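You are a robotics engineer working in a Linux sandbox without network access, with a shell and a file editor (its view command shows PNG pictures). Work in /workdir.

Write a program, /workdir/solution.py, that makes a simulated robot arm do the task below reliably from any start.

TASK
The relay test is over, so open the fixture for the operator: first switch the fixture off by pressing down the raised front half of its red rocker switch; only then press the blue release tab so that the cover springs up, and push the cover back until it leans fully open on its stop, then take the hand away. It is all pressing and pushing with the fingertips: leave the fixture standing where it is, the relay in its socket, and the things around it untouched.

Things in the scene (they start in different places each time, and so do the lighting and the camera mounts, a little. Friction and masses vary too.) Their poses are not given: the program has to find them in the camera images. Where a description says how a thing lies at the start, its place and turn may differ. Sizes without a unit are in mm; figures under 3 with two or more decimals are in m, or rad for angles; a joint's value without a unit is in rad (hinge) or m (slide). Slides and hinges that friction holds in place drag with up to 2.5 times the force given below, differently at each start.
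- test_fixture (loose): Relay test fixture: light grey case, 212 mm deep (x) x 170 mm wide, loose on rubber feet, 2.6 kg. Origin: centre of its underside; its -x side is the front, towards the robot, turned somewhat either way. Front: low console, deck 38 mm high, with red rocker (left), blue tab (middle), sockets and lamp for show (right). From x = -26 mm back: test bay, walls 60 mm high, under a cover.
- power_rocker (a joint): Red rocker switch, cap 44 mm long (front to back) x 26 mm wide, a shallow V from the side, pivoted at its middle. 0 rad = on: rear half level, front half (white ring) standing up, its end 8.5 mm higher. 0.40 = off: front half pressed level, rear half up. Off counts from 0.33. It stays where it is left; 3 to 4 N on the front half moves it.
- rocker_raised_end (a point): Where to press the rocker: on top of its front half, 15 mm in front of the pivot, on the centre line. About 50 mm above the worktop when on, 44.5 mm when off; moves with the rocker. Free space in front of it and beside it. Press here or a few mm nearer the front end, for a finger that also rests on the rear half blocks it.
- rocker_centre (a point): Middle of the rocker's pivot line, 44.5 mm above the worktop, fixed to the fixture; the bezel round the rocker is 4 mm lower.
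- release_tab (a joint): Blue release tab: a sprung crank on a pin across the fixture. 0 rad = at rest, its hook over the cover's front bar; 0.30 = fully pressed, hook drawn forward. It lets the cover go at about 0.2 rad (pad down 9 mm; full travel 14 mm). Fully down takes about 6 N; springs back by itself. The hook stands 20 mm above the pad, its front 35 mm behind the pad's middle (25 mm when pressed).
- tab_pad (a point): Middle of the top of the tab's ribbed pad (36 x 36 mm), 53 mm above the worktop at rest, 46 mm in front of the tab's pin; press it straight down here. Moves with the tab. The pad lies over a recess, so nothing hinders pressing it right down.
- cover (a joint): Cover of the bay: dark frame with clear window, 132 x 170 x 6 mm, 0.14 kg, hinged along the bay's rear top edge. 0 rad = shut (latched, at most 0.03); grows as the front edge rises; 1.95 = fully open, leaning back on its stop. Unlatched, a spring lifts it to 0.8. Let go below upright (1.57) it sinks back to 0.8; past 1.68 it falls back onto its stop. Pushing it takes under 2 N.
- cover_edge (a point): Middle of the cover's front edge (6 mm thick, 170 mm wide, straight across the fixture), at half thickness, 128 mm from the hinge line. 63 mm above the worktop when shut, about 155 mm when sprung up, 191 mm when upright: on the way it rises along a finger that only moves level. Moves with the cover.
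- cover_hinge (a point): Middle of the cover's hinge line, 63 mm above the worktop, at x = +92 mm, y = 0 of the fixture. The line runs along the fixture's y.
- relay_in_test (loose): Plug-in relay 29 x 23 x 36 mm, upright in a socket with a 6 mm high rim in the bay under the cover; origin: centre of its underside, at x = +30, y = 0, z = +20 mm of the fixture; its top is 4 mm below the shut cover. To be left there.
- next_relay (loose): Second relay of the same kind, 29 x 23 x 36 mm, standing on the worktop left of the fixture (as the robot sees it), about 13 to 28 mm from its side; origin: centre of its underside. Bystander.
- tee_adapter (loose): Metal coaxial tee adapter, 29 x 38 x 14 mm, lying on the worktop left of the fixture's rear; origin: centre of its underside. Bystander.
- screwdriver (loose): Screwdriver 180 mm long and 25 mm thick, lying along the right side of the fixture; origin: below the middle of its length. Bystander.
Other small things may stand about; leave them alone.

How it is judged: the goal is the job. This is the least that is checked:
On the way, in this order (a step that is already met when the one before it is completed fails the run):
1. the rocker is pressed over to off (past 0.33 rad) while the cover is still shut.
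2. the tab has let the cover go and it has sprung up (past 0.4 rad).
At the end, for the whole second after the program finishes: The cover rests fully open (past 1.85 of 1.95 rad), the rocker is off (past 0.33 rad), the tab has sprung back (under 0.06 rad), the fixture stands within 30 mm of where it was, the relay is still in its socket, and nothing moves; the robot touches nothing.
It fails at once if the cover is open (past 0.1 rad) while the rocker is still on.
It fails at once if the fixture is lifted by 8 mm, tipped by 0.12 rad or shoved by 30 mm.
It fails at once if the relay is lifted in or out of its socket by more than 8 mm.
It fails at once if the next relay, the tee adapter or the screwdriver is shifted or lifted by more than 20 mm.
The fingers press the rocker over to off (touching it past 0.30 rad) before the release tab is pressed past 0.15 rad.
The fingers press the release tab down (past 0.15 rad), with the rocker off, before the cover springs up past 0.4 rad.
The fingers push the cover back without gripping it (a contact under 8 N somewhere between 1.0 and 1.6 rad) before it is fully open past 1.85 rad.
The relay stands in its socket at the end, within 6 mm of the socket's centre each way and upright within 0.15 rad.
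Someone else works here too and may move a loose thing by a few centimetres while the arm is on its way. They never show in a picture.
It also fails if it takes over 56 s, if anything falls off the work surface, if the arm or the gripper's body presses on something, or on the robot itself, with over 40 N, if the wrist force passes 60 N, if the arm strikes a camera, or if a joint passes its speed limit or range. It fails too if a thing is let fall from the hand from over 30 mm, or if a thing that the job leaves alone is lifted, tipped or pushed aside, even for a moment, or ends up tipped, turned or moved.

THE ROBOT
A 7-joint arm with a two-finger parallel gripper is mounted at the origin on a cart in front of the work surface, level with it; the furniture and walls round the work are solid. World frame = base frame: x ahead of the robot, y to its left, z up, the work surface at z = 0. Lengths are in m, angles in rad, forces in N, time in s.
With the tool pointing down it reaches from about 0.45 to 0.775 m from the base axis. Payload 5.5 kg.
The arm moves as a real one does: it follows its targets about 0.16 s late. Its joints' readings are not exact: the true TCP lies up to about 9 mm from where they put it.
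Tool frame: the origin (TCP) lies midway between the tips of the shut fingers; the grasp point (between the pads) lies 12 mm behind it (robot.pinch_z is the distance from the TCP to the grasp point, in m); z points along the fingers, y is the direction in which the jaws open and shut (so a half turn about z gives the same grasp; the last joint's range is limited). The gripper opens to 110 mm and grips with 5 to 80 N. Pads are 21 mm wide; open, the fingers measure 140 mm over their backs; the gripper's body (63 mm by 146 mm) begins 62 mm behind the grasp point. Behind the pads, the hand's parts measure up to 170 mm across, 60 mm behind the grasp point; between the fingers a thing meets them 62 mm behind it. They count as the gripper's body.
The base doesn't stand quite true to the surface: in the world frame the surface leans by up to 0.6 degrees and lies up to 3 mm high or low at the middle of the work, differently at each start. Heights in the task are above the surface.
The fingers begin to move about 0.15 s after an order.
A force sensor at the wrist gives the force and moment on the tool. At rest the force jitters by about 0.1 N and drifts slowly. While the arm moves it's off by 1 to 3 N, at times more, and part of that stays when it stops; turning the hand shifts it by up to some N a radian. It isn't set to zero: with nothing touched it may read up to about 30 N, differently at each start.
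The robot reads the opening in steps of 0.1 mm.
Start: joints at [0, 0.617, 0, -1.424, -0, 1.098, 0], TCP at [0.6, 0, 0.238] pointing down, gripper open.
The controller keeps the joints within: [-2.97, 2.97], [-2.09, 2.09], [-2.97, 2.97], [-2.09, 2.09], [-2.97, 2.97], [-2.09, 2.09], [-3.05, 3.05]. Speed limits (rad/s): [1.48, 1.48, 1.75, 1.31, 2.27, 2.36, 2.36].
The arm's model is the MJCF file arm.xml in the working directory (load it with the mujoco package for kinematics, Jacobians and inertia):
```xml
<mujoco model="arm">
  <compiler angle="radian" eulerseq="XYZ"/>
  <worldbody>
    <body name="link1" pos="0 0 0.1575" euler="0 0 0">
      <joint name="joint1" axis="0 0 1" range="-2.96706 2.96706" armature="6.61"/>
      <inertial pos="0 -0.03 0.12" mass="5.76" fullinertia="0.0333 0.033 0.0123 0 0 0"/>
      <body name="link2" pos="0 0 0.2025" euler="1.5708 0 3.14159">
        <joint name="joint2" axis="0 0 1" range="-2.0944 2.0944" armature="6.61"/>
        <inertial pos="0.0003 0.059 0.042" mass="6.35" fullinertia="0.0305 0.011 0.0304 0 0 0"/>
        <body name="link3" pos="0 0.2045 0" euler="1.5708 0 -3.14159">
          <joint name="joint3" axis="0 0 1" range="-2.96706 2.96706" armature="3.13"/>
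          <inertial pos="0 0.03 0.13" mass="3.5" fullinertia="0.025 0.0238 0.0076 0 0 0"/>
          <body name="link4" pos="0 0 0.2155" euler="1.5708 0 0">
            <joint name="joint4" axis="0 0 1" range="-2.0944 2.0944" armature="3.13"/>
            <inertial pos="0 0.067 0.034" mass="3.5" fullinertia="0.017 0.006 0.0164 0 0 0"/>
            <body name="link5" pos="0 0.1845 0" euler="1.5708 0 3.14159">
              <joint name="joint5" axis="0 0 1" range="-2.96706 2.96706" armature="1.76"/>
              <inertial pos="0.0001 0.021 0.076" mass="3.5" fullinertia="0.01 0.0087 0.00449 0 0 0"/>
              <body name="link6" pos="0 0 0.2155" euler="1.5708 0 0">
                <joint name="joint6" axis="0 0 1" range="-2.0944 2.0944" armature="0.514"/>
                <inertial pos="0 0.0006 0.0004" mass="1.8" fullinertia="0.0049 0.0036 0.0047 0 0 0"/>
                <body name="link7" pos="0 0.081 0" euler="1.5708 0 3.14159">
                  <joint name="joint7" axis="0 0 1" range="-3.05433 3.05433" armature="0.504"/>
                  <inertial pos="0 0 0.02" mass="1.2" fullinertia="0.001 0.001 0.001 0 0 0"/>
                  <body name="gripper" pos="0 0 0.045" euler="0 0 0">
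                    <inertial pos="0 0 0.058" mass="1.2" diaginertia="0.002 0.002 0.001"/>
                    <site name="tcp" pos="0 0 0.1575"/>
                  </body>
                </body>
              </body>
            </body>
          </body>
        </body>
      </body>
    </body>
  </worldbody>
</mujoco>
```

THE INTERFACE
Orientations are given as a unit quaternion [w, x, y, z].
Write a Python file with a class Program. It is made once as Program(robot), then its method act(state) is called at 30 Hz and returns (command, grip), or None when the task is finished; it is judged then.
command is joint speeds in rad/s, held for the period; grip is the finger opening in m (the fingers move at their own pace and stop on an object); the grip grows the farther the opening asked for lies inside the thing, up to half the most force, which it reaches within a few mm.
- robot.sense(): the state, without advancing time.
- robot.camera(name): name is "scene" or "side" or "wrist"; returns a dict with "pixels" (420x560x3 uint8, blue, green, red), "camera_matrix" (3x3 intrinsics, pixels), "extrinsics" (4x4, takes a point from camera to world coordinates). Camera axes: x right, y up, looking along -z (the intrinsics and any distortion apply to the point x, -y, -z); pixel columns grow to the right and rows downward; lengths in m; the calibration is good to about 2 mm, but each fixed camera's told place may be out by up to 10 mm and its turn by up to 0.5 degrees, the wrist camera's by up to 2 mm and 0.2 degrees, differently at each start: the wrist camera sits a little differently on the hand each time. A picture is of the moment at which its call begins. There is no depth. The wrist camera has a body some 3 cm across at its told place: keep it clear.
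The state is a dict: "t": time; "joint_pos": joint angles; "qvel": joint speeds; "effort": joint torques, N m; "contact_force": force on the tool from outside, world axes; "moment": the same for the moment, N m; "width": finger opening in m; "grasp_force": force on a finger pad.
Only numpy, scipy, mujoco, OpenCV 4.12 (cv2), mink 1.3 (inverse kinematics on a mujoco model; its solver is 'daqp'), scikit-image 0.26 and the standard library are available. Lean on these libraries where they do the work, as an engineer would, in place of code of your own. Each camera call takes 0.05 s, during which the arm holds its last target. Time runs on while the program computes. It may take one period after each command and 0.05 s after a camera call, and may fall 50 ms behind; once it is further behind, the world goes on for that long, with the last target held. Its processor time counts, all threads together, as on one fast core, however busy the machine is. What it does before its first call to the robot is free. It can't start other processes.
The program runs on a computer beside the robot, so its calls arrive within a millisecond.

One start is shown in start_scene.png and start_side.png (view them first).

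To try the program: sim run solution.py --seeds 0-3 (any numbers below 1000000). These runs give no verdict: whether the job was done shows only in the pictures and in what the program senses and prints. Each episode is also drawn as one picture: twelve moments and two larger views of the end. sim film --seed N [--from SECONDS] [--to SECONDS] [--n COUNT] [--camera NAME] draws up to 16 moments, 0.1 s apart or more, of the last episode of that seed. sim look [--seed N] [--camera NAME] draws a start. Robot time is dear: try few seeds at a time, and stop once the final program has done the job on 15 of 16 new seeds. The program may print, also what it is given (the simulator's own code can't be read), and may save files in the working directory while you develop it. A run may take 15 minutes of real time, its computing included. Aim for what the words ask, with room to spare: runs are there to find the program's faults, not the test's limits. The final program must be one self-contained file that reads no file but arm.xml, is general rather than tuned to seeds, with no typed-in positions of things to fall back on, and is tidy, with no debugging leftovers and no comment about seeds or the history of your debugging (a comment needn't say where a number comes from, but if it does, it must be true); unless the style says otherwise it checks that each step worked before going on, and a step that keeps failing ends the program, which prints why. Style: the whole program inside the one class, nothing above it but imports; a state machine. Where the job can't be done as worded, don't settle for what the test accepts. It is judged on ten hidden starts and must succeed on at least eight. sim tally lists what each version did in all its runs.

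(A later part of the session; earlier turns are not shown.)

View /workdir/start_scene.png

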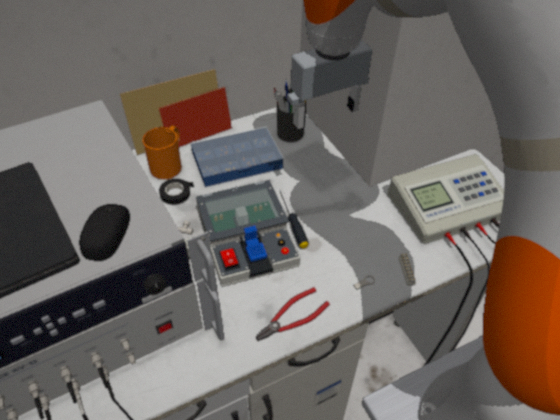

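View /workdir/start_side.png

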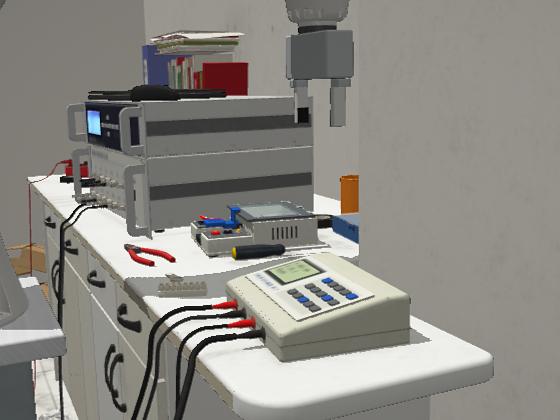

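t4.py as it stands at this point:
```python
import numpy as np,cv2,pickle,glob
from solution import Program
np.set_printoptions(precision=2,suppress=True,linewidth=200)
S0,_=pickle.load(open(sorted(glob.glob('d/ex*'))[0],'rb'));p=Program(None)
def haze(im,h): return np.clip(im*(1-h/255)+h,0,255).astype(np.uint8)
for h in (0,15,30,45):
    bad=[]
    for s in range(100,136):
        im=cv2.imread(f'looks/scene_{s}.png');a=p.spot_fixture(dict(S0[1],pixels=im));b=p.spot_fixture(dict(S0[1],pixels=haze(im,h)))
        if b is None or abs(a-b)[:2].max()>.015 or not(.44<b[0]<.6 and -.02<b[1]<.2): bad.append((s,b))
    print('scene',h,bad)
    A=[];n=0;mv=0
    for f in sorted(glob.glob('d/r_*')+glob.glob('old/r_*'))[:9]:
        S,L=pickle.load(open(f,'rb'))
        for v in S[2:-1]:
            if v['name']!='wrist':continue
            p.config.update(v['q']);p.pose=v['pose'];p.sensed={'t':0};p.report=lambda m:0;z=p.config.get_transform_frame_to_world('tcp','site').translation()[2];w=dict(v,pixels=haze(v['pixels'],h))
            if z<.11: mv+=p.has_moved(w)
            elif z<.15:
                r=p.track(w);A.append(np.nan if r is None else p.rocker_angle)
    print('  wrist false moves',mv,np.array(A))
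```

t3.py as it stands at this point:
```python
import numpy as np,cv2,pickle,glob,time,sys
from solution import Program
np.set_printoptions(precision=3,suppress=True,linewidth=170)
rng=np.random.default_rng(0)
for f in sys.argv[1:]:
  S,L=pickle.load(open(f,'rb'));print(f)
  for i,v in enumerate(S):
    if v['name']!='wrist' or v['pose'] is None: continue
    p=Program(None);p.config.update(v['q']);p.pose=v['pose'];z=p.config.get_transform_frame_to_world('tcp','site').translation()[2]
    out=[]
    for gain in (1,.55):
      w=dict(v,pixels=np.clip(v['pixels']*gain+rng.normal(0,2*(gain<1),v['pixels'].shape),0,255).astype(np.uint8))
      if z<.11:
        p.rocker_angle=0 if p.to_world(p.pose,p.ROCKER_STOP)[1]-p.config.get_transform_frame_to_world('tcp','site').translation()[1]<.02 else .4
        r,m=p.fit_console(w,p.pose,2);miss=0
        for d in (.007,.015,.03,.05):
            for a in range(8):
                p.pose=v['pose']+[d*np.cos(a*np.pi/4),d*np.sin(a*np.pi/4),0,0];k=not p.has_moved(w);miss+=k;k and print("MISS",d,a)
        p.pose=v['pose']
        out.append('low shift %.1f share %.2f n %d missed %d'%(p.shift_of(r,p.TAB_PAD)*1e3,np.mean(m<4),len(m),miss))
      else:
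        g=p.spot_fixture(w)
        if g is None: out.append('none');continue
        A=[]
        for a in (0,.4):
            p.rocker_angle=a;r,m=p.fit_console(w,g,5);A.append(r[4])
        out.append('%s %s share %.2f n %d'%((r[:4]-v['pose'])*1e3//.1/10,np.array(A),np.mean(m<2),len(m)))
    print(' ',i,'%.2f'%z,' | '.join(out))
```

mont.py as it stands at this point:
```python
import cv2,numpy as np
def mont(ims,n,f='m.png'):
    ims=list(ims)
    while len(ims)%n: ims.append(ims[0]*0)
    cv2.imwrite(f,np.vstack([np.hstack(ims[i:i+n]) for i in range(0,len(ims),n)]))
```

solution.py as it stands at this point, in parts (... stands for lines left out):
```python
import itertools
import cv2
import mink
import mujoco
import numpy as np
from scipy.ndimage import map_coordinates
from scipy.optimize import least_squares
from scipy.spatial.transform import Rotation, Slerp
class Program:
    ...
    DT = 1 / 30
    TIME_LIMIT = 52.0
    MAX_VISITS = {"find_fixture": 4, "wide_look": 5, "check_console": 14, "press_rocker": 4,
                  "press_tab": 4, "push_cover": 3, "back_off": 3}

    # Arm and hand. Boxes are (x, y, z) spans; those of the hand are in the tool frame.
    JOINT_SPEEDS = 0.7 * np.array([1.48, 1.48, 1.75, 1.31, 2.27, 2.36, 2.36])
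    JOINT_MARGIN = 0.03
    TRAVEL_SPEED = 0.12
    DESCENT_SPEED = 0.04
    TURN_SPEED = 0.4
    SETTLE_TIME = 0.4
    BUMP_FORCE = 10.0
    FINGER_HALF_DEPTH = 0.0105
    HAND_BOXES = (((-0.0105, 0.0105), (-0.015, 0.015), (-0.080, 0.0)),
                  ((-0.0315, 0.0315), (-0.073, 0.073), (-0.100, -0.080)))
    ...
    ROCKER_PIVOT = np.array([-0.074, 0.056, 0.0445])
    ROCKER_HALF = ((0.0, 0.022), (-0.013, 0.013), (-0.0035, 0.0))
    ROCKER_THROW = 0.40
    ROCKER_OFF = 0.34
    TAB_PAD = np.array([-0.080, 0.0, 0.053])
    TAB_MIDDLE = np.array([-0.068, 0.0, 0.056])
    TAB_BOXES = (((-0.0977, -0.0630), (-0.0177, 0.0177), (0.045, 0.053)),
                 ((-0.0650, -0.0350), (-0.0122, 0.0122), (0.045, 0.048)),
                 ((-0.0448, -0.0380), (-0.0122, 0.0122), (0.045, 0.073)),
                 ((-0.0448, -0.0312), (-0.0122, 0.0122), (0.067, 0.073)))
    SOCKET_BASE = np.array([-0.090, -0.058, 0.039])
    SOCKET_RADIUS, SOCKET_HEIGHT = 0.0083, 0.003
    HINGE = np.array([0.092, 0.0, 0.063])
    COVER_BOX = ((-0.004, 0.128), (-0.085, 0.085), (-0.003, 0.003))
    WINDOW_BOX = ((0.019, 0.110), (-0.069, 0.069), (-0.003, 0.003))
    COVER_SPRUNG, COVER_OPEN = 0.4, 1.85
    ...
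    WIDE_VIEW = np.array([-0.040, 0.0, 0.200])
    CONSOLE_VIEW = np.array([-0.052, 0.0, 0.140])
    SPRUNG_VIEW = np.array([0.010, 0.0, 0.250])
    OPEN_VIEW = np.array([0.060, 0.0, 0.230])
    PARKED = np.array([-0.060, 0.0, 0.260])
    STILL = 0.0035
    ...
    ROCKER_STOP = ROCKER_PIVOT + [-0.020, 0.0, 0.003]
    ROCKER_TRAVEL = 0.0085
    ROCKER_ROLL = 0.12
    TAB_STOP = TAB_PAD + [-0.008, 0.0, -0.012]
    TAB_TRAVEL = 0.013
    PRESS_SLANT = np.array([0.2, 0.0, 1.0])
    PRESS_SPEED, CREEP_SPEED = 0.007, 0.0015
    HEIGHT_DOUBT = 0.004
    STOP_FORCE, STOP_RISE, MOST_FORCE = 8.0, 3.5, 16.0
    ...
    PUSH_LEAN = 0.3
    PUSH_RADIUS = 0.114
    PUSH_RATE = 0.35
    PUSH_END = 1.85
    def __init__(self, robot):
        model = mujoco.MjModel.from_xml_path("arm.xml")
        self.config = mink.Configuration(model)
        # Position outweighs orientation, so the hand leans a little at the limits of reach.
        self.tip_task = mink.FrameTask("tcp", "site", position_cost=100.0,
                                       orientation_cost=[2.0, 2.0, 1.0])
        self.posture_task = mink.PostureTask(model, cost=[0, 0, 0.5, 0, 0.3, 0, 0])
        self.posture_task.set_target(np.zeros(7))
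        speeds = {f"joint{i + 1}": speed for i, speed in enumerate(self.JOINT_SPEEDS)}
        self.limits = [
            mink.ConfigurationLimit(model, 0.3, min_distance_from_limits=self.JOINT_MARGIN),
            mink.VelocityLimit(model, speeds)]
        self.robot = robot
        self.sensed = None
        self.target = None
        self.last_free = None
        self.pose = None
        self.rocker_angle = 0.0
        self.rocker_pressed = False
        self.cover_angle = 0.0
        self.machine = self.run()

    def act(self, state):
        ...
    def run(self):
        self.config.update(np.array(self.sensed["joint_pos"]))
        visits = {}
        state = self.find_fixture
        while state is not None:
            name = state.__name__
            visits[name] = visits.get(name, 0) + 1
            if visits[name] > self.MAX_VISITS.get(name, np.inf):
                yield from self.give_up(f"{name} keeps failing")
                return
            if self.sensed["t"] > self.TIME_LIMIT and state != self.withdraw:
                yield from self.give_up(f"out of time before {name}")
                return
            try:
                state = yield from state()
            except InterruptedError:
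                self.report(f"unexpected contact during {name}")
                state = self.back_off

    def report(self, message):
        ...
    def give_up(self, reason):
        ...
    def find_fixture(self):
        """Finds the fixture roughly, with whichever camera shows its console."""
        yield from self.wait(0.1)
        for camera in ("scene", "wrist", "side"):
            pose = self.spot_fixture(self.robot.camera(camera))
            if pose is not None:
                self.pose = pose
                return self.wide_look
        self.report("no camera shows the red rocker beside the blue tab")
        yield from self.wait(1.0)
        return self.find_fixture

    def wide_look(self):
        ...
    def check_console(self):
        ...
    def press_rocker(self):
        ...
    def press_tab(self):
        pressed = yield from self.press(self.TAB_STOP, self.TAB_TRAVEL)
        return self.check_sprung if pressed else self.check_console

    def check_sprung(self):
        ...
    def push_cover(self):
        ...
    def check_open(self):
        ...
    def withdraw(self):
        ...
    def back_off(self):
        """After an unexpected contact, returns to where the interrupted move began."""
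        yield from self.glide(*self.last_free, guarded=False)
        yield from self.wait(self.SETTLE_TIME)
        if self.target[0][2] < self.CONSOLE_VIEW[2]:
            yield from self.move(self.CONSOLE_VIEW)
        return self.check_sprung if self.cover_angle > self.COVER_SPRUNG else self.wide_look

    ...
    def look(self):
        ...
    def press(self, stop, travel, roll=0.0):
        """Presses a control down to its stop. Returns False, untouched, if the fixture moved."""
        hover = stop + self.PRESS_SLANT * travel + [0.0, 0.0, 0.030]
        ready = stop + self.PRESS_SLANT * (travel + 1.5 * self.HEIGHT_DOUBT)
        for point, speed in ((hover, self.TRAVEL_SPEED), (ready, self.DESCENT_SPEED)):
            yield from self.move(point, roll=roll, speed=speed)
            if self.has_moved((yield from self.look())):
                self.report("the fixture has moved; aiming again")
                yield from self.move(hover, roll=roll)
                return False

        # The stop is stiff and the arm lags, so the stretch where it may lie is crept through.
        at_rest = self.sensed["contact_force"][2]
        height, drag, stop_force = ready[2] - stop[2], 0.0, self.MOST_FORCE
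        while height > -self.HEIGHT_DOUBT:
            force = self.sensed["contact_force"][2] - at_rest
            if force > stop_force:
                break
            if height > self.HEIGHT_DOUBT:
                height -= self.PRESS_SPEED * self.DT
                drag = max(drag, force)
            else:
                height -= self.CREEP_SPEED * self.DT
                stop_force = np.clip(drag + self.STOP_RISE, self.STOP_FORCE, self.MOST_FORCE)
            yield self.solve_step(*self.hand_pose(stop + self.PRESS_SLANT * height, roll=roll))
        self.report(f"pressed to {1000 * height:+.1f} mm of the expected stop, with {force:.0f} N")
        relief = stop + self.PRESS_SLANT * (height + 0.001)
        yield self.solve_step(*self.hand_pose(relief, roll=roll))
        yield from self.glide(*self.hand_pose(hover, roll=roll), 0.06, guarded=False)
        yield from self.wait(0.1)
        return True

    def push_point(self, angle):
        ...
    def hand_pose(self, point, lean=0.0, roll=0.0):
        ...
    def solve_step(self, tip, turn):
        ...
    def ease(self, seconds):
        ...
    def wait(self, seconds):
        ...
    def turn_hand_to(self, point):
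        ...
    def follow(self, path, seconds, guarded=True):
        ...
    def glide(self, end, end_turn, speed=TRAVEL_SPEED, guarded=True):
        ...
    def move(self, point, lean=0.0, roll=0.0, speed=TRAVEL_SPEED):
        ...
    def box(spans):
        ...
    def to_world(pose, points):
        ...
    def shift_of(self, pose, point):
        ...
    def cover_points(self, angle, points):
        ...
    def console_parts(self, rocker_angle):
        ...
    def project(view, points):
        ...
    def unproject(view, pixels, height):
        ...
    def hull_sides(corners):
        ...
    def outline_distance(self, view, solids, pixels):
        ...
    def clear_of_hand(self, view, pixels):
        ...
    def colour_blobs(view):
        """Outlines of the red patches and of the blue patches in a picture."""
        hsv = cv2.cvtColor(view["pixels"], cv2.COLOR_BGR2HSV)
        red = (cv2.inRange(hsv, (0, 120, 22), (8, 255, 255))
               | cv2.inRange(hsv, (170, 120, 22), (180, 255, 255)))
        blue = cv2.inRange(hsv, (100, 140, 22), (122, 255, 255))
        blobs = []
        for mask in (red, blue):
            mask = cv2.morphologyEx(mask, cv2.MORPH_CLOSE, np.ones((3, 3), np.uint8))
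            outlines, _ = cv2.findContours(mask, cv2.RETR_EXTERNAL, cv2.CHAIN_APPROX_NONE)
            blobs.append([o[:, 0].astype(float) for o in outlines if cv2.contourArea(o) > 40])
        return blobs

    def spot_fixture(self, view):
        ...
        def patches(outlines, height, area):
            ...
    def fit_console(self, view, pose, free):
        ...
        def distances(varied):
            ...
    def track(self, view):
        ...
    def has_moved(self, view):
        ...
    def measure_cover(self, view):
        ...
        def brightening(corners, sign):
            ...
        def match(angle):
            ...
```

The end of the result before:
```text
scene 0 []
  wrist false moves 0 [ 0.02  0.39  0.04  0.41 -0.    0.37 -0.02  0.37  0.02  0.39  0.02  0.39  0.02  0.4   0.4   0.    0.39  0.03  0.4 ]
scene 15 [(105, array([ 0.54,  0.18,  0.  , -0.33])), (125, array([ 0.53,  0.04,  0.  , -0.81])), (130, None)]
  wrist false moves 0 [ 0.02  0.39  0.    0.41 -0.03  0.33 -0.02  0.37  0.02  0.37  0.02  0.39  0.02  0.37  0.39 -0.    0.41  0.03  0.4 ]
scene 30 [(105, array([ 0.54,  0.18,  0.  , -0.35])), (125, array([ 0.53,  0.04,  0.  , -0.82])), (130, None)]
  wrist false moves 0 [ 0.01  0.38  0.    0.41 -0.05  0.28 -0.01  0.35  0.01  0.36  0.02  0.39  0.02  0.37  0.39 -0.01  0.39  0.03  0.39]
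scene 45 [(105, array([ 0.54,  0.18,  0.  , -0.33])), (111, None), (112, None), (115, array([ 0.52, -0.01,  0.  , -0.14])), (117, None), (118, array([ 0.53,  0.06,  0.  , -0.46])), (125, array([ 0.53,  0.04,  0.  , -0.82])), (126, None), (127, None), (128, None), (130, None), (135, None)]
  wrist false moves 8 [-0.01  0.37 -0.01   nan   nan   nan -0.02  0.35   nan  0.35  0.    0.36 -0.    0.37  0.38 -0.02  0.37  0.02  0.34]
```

```bash
cd /workdir; python3 - <<'E'
s=open('solution.py').read()
a='''        hsv = cv2.cvtColor(view["pixels"], cv2.COLOR_BGR2HSV)
'''
assert a in s
s=s.replace(a,'''        # Glare lays a pale veil over the colours; the darkest value nearby tells how thick it is.
        darkest = cv2.erode(view["pixels"].min(axis=2), np.ones((51, 51), np.uint8))
        veil = cv2.blur(np.minimum(darkest, 60), (25, 25))
        hsv = cv2.cvtColor(cv2.subtract(view["pixels"], cv2.merge([veil] * 3)), cv2.COLOR_BGR2HSV)
''')
open('solution.py','w').write(s)
E
python3 t4.py; python3 t3.py d/r_*.pkl old/*.pkl > t3.out; grep -c MISS t3.out; grep -o "share [0-9.]*" t3.out | sort | uniq -c | head -5;  grep -o "low shift [0-9.]*" t3.out | sort | tail -2
cat > faults.py <<'E'
Dev = Program
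class Program(Dev):
    MODE = 0
    n = {}
    def once(s, k):
        s.n[k] = s.n.get(k, 0) + 1; return s.n[k] == 1
    def press(s, stop, travel, roll=0.0):
        if s.MODE == 0 and roll and s.once('r'):
            print('   FAULT shallow rocker'); stop = stop + [0, 0, .0075]
        if s.MODE == 1 and roll and s.once('m'):
            print('   FAULT pose off by 28 mm'); s.pose = s.pose + [.02, -.02, 0, 0]
        if s.MODE == 1 and not roll and s.once('t'):
            print('   FAULT shallow tab'); stop = stop + [0, 0, .013]; s.CREEP_SPEED = .006
        r = yield from Dev.press(s, stop, travel, roll); s.CREEP_SPEED = Dev.CREEP_SPEED
        return r
    def push_cover(s):
        s.PUSH_END = 1.3 if s.MODE == 2 and s.once('p') else Dev.PUSH_END
        return (yield from Dev.push_cover(s))
    def act(s, st):
        if s.MODE == 0 and 36.5 < st['t'] < 36.7: st = dict(st, contact_force=st['contact_force'] + [15, 0, 0])
        return Dev.act(s, st)
E
for m in 0 1 2; do cat solution.py devtail.py faults.py | sed "s/MODE = 0/MODE = $m/" > fault$m.py; sim run fault$m.py --seeds 1$((m+1))1 | grep -v shift; done
```

```text
scene 0 []
  wrist false moves 0 [ 0.02  0.39  0.04  0.4  -0.    0.38  0.    0.38  0.02  0.39  0.02  0.39  0.02  0.4   0.4   0.    0.4   0.02  0.4 ]
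scene 15 []
  wrist false moves 0 [ 0.01  0.39  0.02  0.4  -0.    0.38 -0.    0.37  0.02  0.39  0.02  0.39  0.02  0.4   0.4   0.    0.41  0.02  0.4 ]
scene 30 []
  wrist false moves 0 [ 0.02  0.39  0.02  0.4  -0.    0.38 -0.    0.37  0.02  0.39  0.02  0.39  0.02  0.4   0.4   0.    0.41  0.02  0.4 ]
scene 45 []
  wrist false moves 0 [ 0.02  0.39  0.02  0.41 -0.    0.38 -0.    0.38  0.02  0.39  0.02  0.39  0.01  0.4   0.4   0.    0.4   0.02  0.4 ]
0
      2 share 0.86
      1 share 0.88
      3 share 0.94
      8 share 0.95
      4 share 0.96
low shift 1.4
low shift 1.4
seed 111: ran (54.69 s, 0.06 s of it while the program computed)
  peaks (forces smoothed over 0.04 s; joint_speed as a share of its limit): {'wrist_N': 9.64, 'joint_speed': 0.7}
  printed:
    4.6 s: rocker at 0.02 rad
       FAULT shallow rocker
    14.2 s: pressed to -4.0 mm of the expected stop, with 3 N
    16.6 s: rocker at 0.25 rad
    24.0 s: pressed to -0.8 mm of the expected stop, with 8 N
    26.3 s: rocker at 0.40 rad
    33.9 s: pressed to -0.4 mm of the expected stop, with 9 N
    36.5 s: unexpected contact during check_sprung
    41.7 s: rocker at 0.39 rad
    49.3 s: pressed to -0.4 mm of the expected stop, with 8 N
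    52.6 s: cover at 0.79 rad
    52.6 s: giving up: out of time before push_cover
    d/r_17992172799.pkl
seed 111 drawn, picture: /workdir/pics/film_12_111.png
1 run
seed 121: ran (52.01 s, 0.12 s of it while the program computed)
  peaks (forces smoothed over 0.04 s; joint_speed as a share of its limit): {'wrist_N': 11.26, 'joint_speed': 0.7}
  printed:
    4.4 s: rocker at -0.01 rad
       FAULT pose off by 28 mm
    5.7 s: the fixture has moved; aiming again
    8.2 s: rocker at -0.02 rad
    15.8 s: pressed to -0.9 mm of the expected stop, with 10 N
    18.1 s: rocker at 0.39 rad
       FAULT shallow tab
    24.1 s: pressed to -4.2 mm of the expected stop, with 2 N
    27.4 s: cover at 0.00 rad
    29.1 s: rocker at 0.39 rad
    37.6 s: pressed to -1.9 mm of the expected stop, with 8 N
    41.0 s: cover at 0.78 rad
    48.5 s: cover at 1.93 rad
    50.6 s: done: fixture off, cover open, hand away
    d/r_17992173466.pkl
seed 121 drawn, picture: /workdir/pics/film_13_121.png
1 run
seed 131: ran (42.13 s, 0.16 s of it while the program computed)
  peaks (forces smoothed over 0.04 s; joint_speed as a share of its limit): {'wrist_N': 8.97, 'joint_speed': 0.7}
  printed:
    4.7 s: rocker at 0.02 rad
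    11.1 s: pressed to +0.7 mm of the expected stop, with 8 N
    13.4 s: rocker at 0.39 rad
    20.5 s: pressed to +0.2 mm of the expected stop, with 8 N
    23.8 s: cover at 0.78 rad
    29.7 s: cover at 0.79 rad
    31.1 s: cover at 0.78 rad
    38.7 s: cover at 1.95 rad
    40.8 s: done: fixture off, cover open, hand away
    d/r_17992174040.pkl
seed 131 drawn, picture: /workdir/pics/film_14_131.png
1 run
```

```bash
cd /workdir; python3 - <<'E'
s=open('solution.py').read()
def rep(a,b):
    global s
    assert s.count(a)==1,a
    s=s.replace(a,b)
rep('''        self.rocker_pressed = False
''','''        self.rocker_pressed = False
        self.tab_pressed = False
''')
rep('''        pressed = yield from self.press(self.TAB_STOP, self.TAB_TRAVEL)
        return self.check_sprung if pressed else self.check_console
''','''        self.tab_pressed = yield from self.press(self.TAB_STOP, self.TAB_TRAVEL)
        return self.check_sprung if self.tab_pressed else self.check_console
''')
rep("self.check_sprung if self.cover_angle > self.COVER_SPRUNG else self.wide_look","self.check_sprung if self.tab_pressed else self.wide_look")
rep('("scene", "wrist", "side")','("scene", "wrist")')
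rep('''            if pose is not None:
                self.pose = pose
''','''            if pose is not None and self.REACH[0] < np.hypot(*pose[:2]) < self.REACH[1]:
                self.pose = pose
''')
rep('''    JOINT_MARGIN = 0.03
''','''    JOINT_MARGIN = 0.03
    REACH = (0.42, 0.775)
''')
rep('''self.give_up(f"{name} keeps failing")''','''self.give_up(f"{name} tried {visits[name] - 1} times without success")''')
rep('''Returns False, untouched, if the fixture moved."""''','''Returns False instead if the fixture has moved."""''')
open('solution.py','w').write(s)
E
awk 'length>100' solution.py; sed -n 75,235p solution.py; sim run solution.py --seeds 5001-5008
```

```text
    TAB_STOP = TAB_PAD + [-0.008, 0.0, -0.012]
    TAB_TRAVEL = 0.013
    PRESS_SLANT = np.array([0.2, 0.0, 1.0])
    PRESS_SPEED, CREEP_SPEED = 0.007, 0.0015
    HEIGHT_DOUBT = 0.004
    STOP_FORCE, STOP_RISE, MOST_FORCE = 8.0, 3.5, 16.0

    # Pushing: the fingertips follow an arc about the hinge, under the cover's front bar.
    PUSH_LEAN = 0.3
    PUSH_RADIUS = 0.114
    PUSH_RATE = 0.35
    PUSH_END = 1.85

    def __init__(self, robot):
        model = mujoco.MjModel.from_xml_path("arm.xml")
        self.config = mink.Configuration(model)
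        # Position outweighs orientation, so the hand leans a little at the limits of reach.
        self.tip_task = mink.FrameTask("tcp", "site", position_cost=100.0,
                                       orientation_cost=[2.0, 2.0, 1.0])
        self.posture_task = mink.PostureTask(model, cost=[0, 0, 0.5, 0, 0.3, 0, 0])
        self.posture_task.set_target(np.zeros(7))
        speeds = {f"joint{i + 1}": speed for i, speed in enumerate(self.JOINT_SPEEDS)}
        self.limits = [
            mink.ConfigurationLimit(model, 0.3, min_distance_from_limits=self.JOINT_MARGIN),
            mink.VelocityLimit(model, speeds)]
        self.robot = robot
        self.sensed = None
        self.target = None
        self.last_free = None
        self.pose = None
        self.rocker_angle = 0.0
        self.rocker_pressed = False
        self.tab_pressed = False
        self.cover_angle = 0.0
        self.machine = self.run()

    def act(self, state):
        self.sensed = state
        speeds = next(self.machine, None)
        return None if speeds is None else (speeds, 0.0)

    def run(self):
        self.config.update(np.array(self.sensed["joint_pos"]))
        visits = {}
        state = self.find_fixture
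        while state is not None:
            name = state.__name__
            visits[name] = visits.get(name, 0) + 1
            if visits[name] > self.MAX_VISITS.get(name, np.inf):
                yield from self.give_up(f"{name} tried {visits[name] - 1} times without success")
                return
            if self.sensed["t"] > self.TIME_LIMIT and state != self.withdraw:
                yield from self.give_up(f"out of time before {name}")
                return
            try:
                state = yield from state()
            except InterruptedError:
                self.report(f"unexpected contact during {name}")
                state = self.back_off

    def report(self, message):
        print(f"{self.sensed['t']:.1f} s: {message}")

    def give_up(self, reason):
        self.report(f"giving up: {reason}")
        if self.target is not None:
            tip, turn = self.target
            yield from self.glide(np.array([*tip[:2], self.PARKED[2]]), turn, guarded=False)
        yield from self.wait(self.SETTLE_TIME)

    # ---------------------------------------------------------------- states

    def find_fixture(self):
        """Finds the fixture roughly, with whichever camera shows its console."""
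        yield from self.wait(0.1)
        for camera in ("scene", "wrist"):
            pose = self.spot_fixture(self.robot.camera(camera))
            if pose is not None and self.REACH[0] < np.hypot(*pose[:2]) < self.REACH[1]:
                self.pose = pose
                return self.wide_look
        self.report("no camera shows the red rocker beside the blue tab")
        yield from self.wait(1.0)
        return self.find_fixture

    def wide_look(self):
        if self.target is None:
            yield from self.turn_hand_to(self.WIDE_VIEW)
        else:
            yield from self.move(self.WIDE_VIEW)
        shift = self.track((yield from self.look()))
        return self.find_fixture if shift is None else self.check_console

    def check_console(self):
        """Measures the fixture closely; goes on to the tab only if the rocker is seen off."""
        yield from self.move(self.CONSOLE_VIEW)
        shift = self.track((yield from self.look()))
        if shift is None:
            return self.wide_look
        if shift > self.STILL:
            return self.check_console
        self.report(f"rocker at {self.rocker_angle:.2f} rad")
        if self.rocker_pressed and self.rocker_angle > self.ROCKER_OFF:
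            return self.press_tab
        return self.press_rocker

    def press_rocker(self):
        if (yield from self.press(self.ROCKER_STOP, self.ROCKER_TRAVEL, self.ROCKER_ROLL)):
            self.rocker_pressed = True
        return self.check_console

    def press_tab(self):
        self.tab_pressed = yield from self.press(self.TAB_STOP, self.TAB_TRAVEL)
        return self.check_sprung if self.tab_pressed else self.check_console

    def check_sprung(self):
        yield from self.move(self.SPRUNG_VIEW)
        view = yield from self.look()
        if self.track(view) is None:
            return self.wide_look
        self.cover_angle = self.measure_cover(view)
        self.report(f"cover at {self.cover_angle:.2f} rad")
        if self.cover_angle < self.COVER_SPRUNG:
            return self.check_console
        return self.push_cover

    def push_cover(self):
        start = min(self.cover_angle, self.PUSH_END) - 0.2
        sweep = self.PUSH_END - start
        yield from self.move(self.CONSOLE_VIEW, self.PUSH_LEAN)
        yield from self.move(self.push_point(start) - [0.020, 0.0, 0.0], self.PUSH_LEAN)
        yield from self.move(self.push_point(start), self.PUSH_LEAN)
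        yield from self.follow(
            lambda u: self.hand_pose(self.push_point(start + u * sweep), self.PUSH_LEAN),
            sweep / self.PUSH_RATE)
        yield from self.wait(self.SETTLE_TIME)
        return self.check_open

    def check_open(self):
        yield from self.move(self.OPEN_VIEW, self.PUSH_LEAN)
        self.cover_angle = self.measure_cover((yield from self.look()))
        self.report(f"cover at {self.cover_angle:.2f} rad")
        return self.withdraw if self.cover_angle > self.COVER_OPEN else self.check_sprung

    def withdraw(self):
        yield from self.move(self.PARKED)
        yield from self.wait(2 * self.SETTLE_TIME)
        self.report("done: fixture off, cover open, hand away")

    def back_off(self):
        """After an unexpected contact, returns to where the interrupted move began."""
        yield from self.glide(*self.last_free, guarded=False)
        yield from self.wait(self.SETTLE_TIME)
        if self.target[0][2] < self.CONSOLE_VIEW[2]:
            yield from self.move(self.CONSOLE_VIEW)
        return self.check_sprung if self.tab_pressed else self.wide_look

    # ---------------------------------------------------------------- actions

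    def look(self):
        yield from self.wait(self.SETTLE_TIME)
        return self.robot.camera("wrist")
seed 5001: ran (34.73 s, 0.07 s of it while the program computed)
  peaks (forces smoothed over 0.04 s; joint_speed as a share of its limit): {'wrist_N': 9.77, 'joint_speed': 0.7}
  printed:
    4.5 s: rocker at 0.06 rad
    10.8 s: pressed to +0.9 mm of the expected stop, with 9 N
    13.2 s: rocker at 0.39 rad
    20.4 s: pressed to +0.1 mm of the expected stop, with 9 N
    23.7 s: cover at 0.77 rad
    31.3 s: cover at 1.93 rad
    33.4 s: done: fixture off, cover open, hand away
seed 5002: ran (33.61 s, 0.14 s of it while the program computed)
  peaks (forces smoothed over 0.04 s; joint_speed as a share of its limit): {'wrist_N': 9.48, 'joint_speed': 0.7}
  printed:
    4.5 s: rocker at 0.03 rad
    10.3 s: pressed to +1.6 mm of the expected stop, with 8 N
    12.7 s: rocker at 0.39 rad
    19.3 s: pressed to +0.9 mm of the expected stop, with 8 N
    22.6 s: cover at 0.79 rad
    30.1 s: cover at 1.95 rad
    32.3 s: done: fixture off, cover open, hand away
seed 5003: ran (36.09 s, 0.16 s of it while the program computed)
  peaks (forces smoothed over 0.04 s; joint_speed as a share of its limit): {'wrist_N': 9.67, 'joint_speed': 0.7}
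  printed:
    4.6 s: rocker at 0.00 rad
    11.9 s: pressed to -0.5 mm of the expected stop, with 9 N
    14.2 s: rocker at 0.37 rad
    21.7 s: pressed to -0.3 mm of the expected stop, with 8 N
    25.0 s: cover at 0.78 rad
    32.6 s: cover at 1.93 rad
    34.8 s: done: fixture off, cover open, hand away
seed 5004: ran (37.23 s, 0.1 s of it while the program computed)
  peaks (forces smoothed over 0.04 s; joint_speed as a share of its limit): {'wrist_N': 8.83, 'joint_speed': 0.7}
  printed:
    4.5 s: rocker at 0.06 rad
    12.3 s: pressed to -1.3 mm of the expected stop, with 8 N
    14.7 s: rocker at 0.40 rad
    22.9 s: pressed to -1.4 mm of the expected stop, with 8 N
    26.2 s: cover at 0.78 rad
    33.8 s: cover at 1.95 rad
    35.9 s: done: fixture off, cover open, hand away
seed 5005: ran (36.38 s, 0.08 s of it while the program computed)
  peaks (forces smoothed over 0.04 s; joint_speed as a share of its limit): {'wrist_N': 9.02, 'joint_speed': 0.7}
  printed:
    4.5 s: rocker at 0.00 rad
    11.8 s: pressed to -0.5 mm of the expected stop, with 8 N
    14.1 s: rocker at 0.39 rad
    22.1 s: pressed to -1.0 mm of the expected stop, with 8 N
    25.4 s: cover at 0.78 rad
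    33.0 s: cover at 1.93 rad
    35.1 s: done: fixture off, cover open, hand away
seed 5006: ran (35.22 s, 0.05 s of it while the program computed)
  peaks (forces smoothed over 0.04 s; joint_speed as a share of its limit): {'wrist_N': 9.39, 'joint_speed': 0.7}
  printed:
    4.5 s: rocker at 0.02 rad
    11.4 s: pressed to -0.1 mm of the expected stop, with 8 N
    13.8 s: rocker at 0.40 rad
    21.0 s: pressed to +0.1 mm of the expected stop, with 9 N
    24.3 s: cover at 0.78 rad
    31.8 s: cover at 1.93 rad
    33.9 s: done: fixture off, cover open, hand away
seed 5007: ran (14.1 s, 0.12 s of it while the program computed)
  peaks (forces smoothed over 0.04 s; joint_speed as a share of its limit): {'wrist_N': 1.07, 'joint_speed': 0.7}
  printed:
    4.4 s: the wrist camera does not show the console
    5.6 s: the wrist camera does not show the console
    7.8 s: the wrist camera does not show the console
    10.1 s: the wrist camera does not show the console
    11.4 s: the wrist camera does not show the console
    11.6 s: giving up: wide_look tried 5 times without success
seed 5008: ran (36.61 s, 0.07 s of it while the program computed)
  peaks (forces smoothed over 0.04 s; joint_speed as a share of its limit): {'wrist_N': 10.84, 'joint_speed': 0.69}
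  printed:
    4.5 s: rocker at 0.04 rad
    11.9 s: pressed to -0.7 mm of the expected stop, with 11 N
    14.3 s: rocker at 0.40 rad
    22.3 s: pressed to -1.1 mm of the expected stop, with 8 N
    25.6 s: cover at 0.78 rad
    33.2 s: cover at 1.92 rad
    35.3 s: done: fixture off, cover open, hand away
seed 5001 drawn, picture: /workdir/pics/film_22_5001.png
seed 5002 drawn, picture: /workdir/pics/film_22_5002.png
seed 5003 drawn, picture: /workdir/pics/film_22_5003.png
seed 5004 drawn, picture: /workdir/pics/film_22_5004.png
seed 5005 drawn, picture: /workdir/pics/film_22_5005.png
seed 5006 drawn, picture: /workdir/pics/film_22_5006.png
seed 5007 drawn, picture: /workdir/pics/film_22_5007.png
seed 5008 drawn, picture: /workdir/pics/film_22_5008.png
8 run
```

```bash
cd /workdir; mv d/r_* old/; cat solution.py devtail.py > dev.py; sim run dev.py --seeds 5007; python3 - <<'E'
import pickle,glob,cv2,numpy as np
from mont import *
from solution import Program
S,L=pickle.load(open(sorted(glob.glob('d/r_*'))[-1],'rb'));ims=[]
for v in S[:6]:
    p=Program(None);p.config.update(v['q']);im=v['pixels'].copy()
    for b,c in zip(p.colour_blobs(v),[(0,255,255),(0,255,0)]): cv2.polylines(im,[o.astype(np.int32) for o in b],True,c)
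    g=p.spot_fixture(v)
    if v['name']=='wrist':
        r,m=p.fit_console(v,g if g is not None else v['pose'],5);print(g,r,np.mean(m<2),len(m))
    ims.append(cv2.resize(im,None,fx=1.2,fy=1.2))
mont(ims,3)
E
```

View /workdir/m.png

```text
seed 5007: ran (13.98 s)
  peaks (forces smoothed over 0.04 s; joint_speed as a share of its limit): {'wrist_N': 1.07, 'joint_speed': 0.7}
  printed:
       t=3.2 shift 9.0 [ 0.5339  0.0371 -0.0018  0.3043]
    4.4 s: the wrist camera does not show the console
       t=4.4 shift None [ 0.5339  0.0371 -0.0018  0.3043]
    5.6 s: the wrist camera does not show the console
       t=5.6 shift None [ 0.5339  0.0371 -0.0018  0.3043]
       t=6.5 shift 8.6 [ 0.5338  0.037  -0.0018  0.3038]
    7.8 s: the wrist camera does not show the console
       t=7.8 shift None [ 0.5338  0.037  -0.0018  0.3038]
       t=8.9 shift 0.3 [ 0.5336  0.037  -0.002   0.3014]
    10.1 s: the wrist camera does not show the console
       t=10.1 shift None [ 0.5336  0.037  -0.002   0.3014]
    11.3 s: the wrist camera does not show the console
       t=11.3 shift None [ 0.5336  0.037  -0.002   0.3014]
    11.5 s: giving up: wide_look tried 5 times without success
    d/r_17992176040.pkl
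seed 5007 drawn, picture: /workdir/pics/film_23_5007.png
1 run
[0.53559217 0.04367811 0.         0.37583512] [ 0.53385082  0.03706443 -0.00177999  0.30432308  0.02783016] 0.7751677852348994 298
[0.535754   0.04186485 0.         0.35525798] [ 0.53419097  0.03617763 -0.00121717  0.2958596   0.12543042] 0.7412790697674418 344
[0.53544449 0.04340495 0.         0.37215899] [ 0.53363943  0.03694148 -0.00163864  0.30156987  0.03751074] 0.7442622950819672 305
[0.53546528 0.04337913 0.         0.37167421] [ 0.53380762  0.03703887 -0.00181344  0.3038259   0.02828067] 0.8197879858657244 283
```

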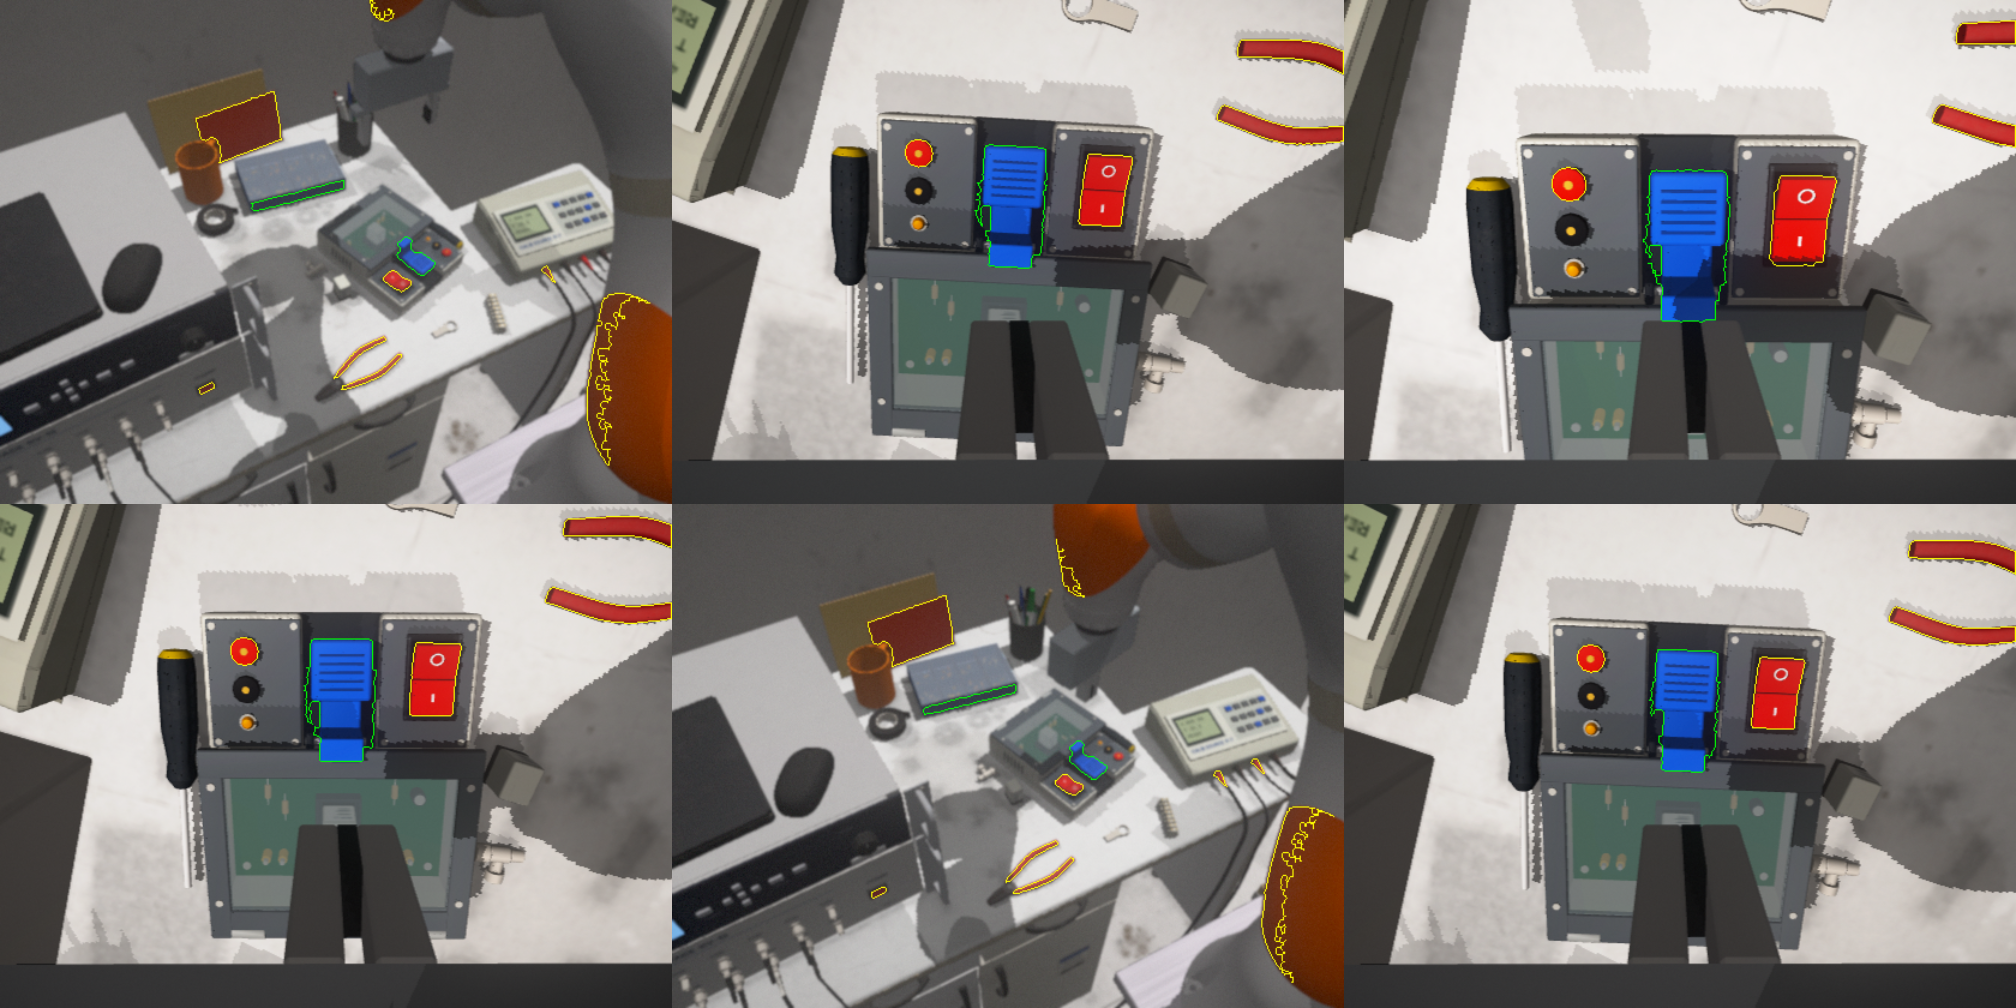

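```bash
cd /workdir; python3 - <<'E'
import pickle,glob,numpy as np
np.set_printoptions(linewidth=220)
S,L=pickle.load(open(sorted(glob.glob('d/r_*'))[-1],'rb'))
im=S[2]['pixels'].astype(int)
for r in (180,215,240): print(r,np.ptp(im[r,240:335:2],axis=1))
for r in (180,210): print(r,np.ptp(im[r,345:425:2],axis=1))
print(np.ptp(im[135:270:3,287],axis=1))
s=open('solution.py').read()
a=s.index("        hsv = cv2.cvtColor(cv2.subtract");b=s.index("            outlines, _ = cv2.findContours")
s=s[:a]+'''        hsv = cv2.cvtColor(cv2.subtract(view["pixels"], cv2.merge([veil] * 3)), cv2.COLOR_BGR2HSV)
        chroma = np.ptp(view["pixels"], axis=2)
        red = (cv2.inRange(hsv, (0, 120, 22), (8, 255, 255))
               | cv2.inRange(hsv, (170, 120, 22), (180, 255, 255)))
        blue = cv2.inRange(hsv, (100, 140, 22), (122, 255, 255))
        blobs = []
        for mask in (red, blue):
            # A brightly lit part tints the dark round it, but more faintly than it looks in shadow.
            mask[chroma < 0.18 * cv2.dilate(chroma & mask, np.ones((41, 41), np.uint8))] = 0
            mask = cv2.morphologyEx(mask, cv2.MORPH_CLOSE, np.ones((3, 3), np.uint8))
'''+s[b:]
open('solution.py','w').write(s)
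E
cat > t5.py <<'E'
import numpy as np,cv2,pickle,glob,sys
from solution import Program
np.set_printoptions(precision=2,suppress=True,linewidth=200)
rng=np.random.default_rng(0)
def haze(im,h): return im*(1-h/255)+h
F=dict(raw=lambda i:i,dark=lambda i:i*.55+rng.normal(0,2,i.shape),haze=lambda i:haze(i,40),bloom=lambda i:i*.85+.15*cv2.GaussianBlur(i,(0,0),10),bright=lambda i:i*1.4,blur=lambda i:cv2.GaussianBlur(i,(0,0),1.3))
D=[pickle.load(open(f,'rb'))[0] for f in sorted(glob.glob('d/r_*')+glob.glob('old/r_*'))]
for k,fn in F.items():
    p=Program(None);sh=[];lo=[];A=[];ls=[];er=[];sc=[]
    for S in D:
        g=p.spot_fixture(dict(S[0],pixels=np.clip(fn(S[0]['pixels'].astype(float)),0,255).astype(np.uint8)));sc.append(999 if g is None else np.linalg.norm((g-S[2]['pose'])[:2])*1e3)
        for v in S[1:]:
            if v['name']!='wrist':continue
            p.config.update(v['q']);p.pose=v['pose'];z=p.config.get_transform_frame_to_world('tcp','site').translation()[2]
            w=dict(v,pixels=np.clip(fn(v['pixels'].astype(float)),0,255).astype(np.uint8))
            if z<.11:
                r,m=p.fit_console(w,p.pose,2);lo.append(np.mean(m<4));ls.append(p.shift_of(r,p.TAB_PAD)*1e3)
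            elif p.spot_fixture(v) is not None:
                g=p.spot_fixture(w);r,m=p.fit_console(w,g if g is not None else p.pose,5);sh.append(np.mean(m<2))
                if z<.15: A.append(r[4]);er.append(abs(r[2]-p.pose[2])*1e3);p.rocker_angle=r[4]
    A=np.array(A);print(k,'scene',max(sc).__round__(),'share',np.sort(sh)[:4],'low',np.sort(lo)[:3],'shift %.1f dz %.1f'%(max(ls),max(er)),'on',np.sort(A[A<.2])[-3:],'off',np.sort(A[A>.2])[:4])
E
python3 t5.py
```

```text
180 [ 10  11  11   2  11  12  13  20 191 213 215 214 214 215 214 216 214 216 216 215 217 217 218 215 217 215 216 215 216 214 214 214 211 212 213 214 212 209 162  31  18  11   5   9  11  10  10   9]
215 [ 11   9   9   3   6  11  10  12  10  12  13  13  34 195 199 197 198 197 201 198 198 196 197 198 196 196 193 195 195 195 196 215 112  70  20  20  18  18  16  15  12   5   9  10  10  10   9   8]
240 [16  5  8  1  1  3  6  8  9  6  3  3 20 76 75 75 76 76 75 75 76 76 70 65 61 59 61 61 60 60 60 61 59 59 21  5 14 13 12 13  6  3 10  7  4  3  5  6]
180 [  7   6   7   8   9  13  20 129 212 211 213 212 212 214 212 217 213 216 213 214 213 214 210 211 209 209 207 206 205  73  15   6   6   3   4   4   3  11  21  13]
210 [  7   6   7   7   8  42 154 225 225 223 228 226 227 229 231 226 226 227 227 227 227 225 229 229 225 224 221 174  11  10   7   8   6   5   6   5  22  15  11  10]
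[  9  10  18 151 202 207 207 209 125 211 213 128 213 215 128 216 216 131 216 187 178 215 216 191 198 198 195 196 196 194 198 196  80  79  77  62  60  66 115 113 116 114 115 114  34]
raw scene 20 share [1. 1. 1. 1.] low [0.94 0.94 0.94] shift 28.3 dz 1.5 on [0.02 0.02 0.02] off [0.22 0.36 0.37 0.37]
dark scene 21 share [0.99 0.99 1.   1.  ] low [0.83 0.88 0.89] shift 28.3 dz 1.6 on [0.02 0.02 0.02] off [0.21 0.37 0.37 0.38]
haze scene 20 share [1. 1. 1. 1.] low [0.94 0.94 0.94] shift 28.3 dz 1.5 on [0.02 0.02 0.02] off [0.22 0.36 0.37 0.37]
bloom scene 20 share [0.98 0.99 1.   1.  ] low [0.94 0.94 0.94] shift 28.3 dz 1.5 on [0.02 0.02 0.03] off [0.22 0.37 0.37 0.38]
bright scene 20 share [1. 1. 1. 1.] low [0.94 0.94 0.94] shift 28.2 dz 1.5 on [0.02 0.02 0.03] off [0.21 0.37 0.38 0.38]
blur scene 20 share [0.98 0.98 0.98 0.98] low [0.94 0.94 0.94] shift 28.4 dz 2.8 on [0.04 0.04 0.05] off [0.28 0.36 0.36 0.38]
```

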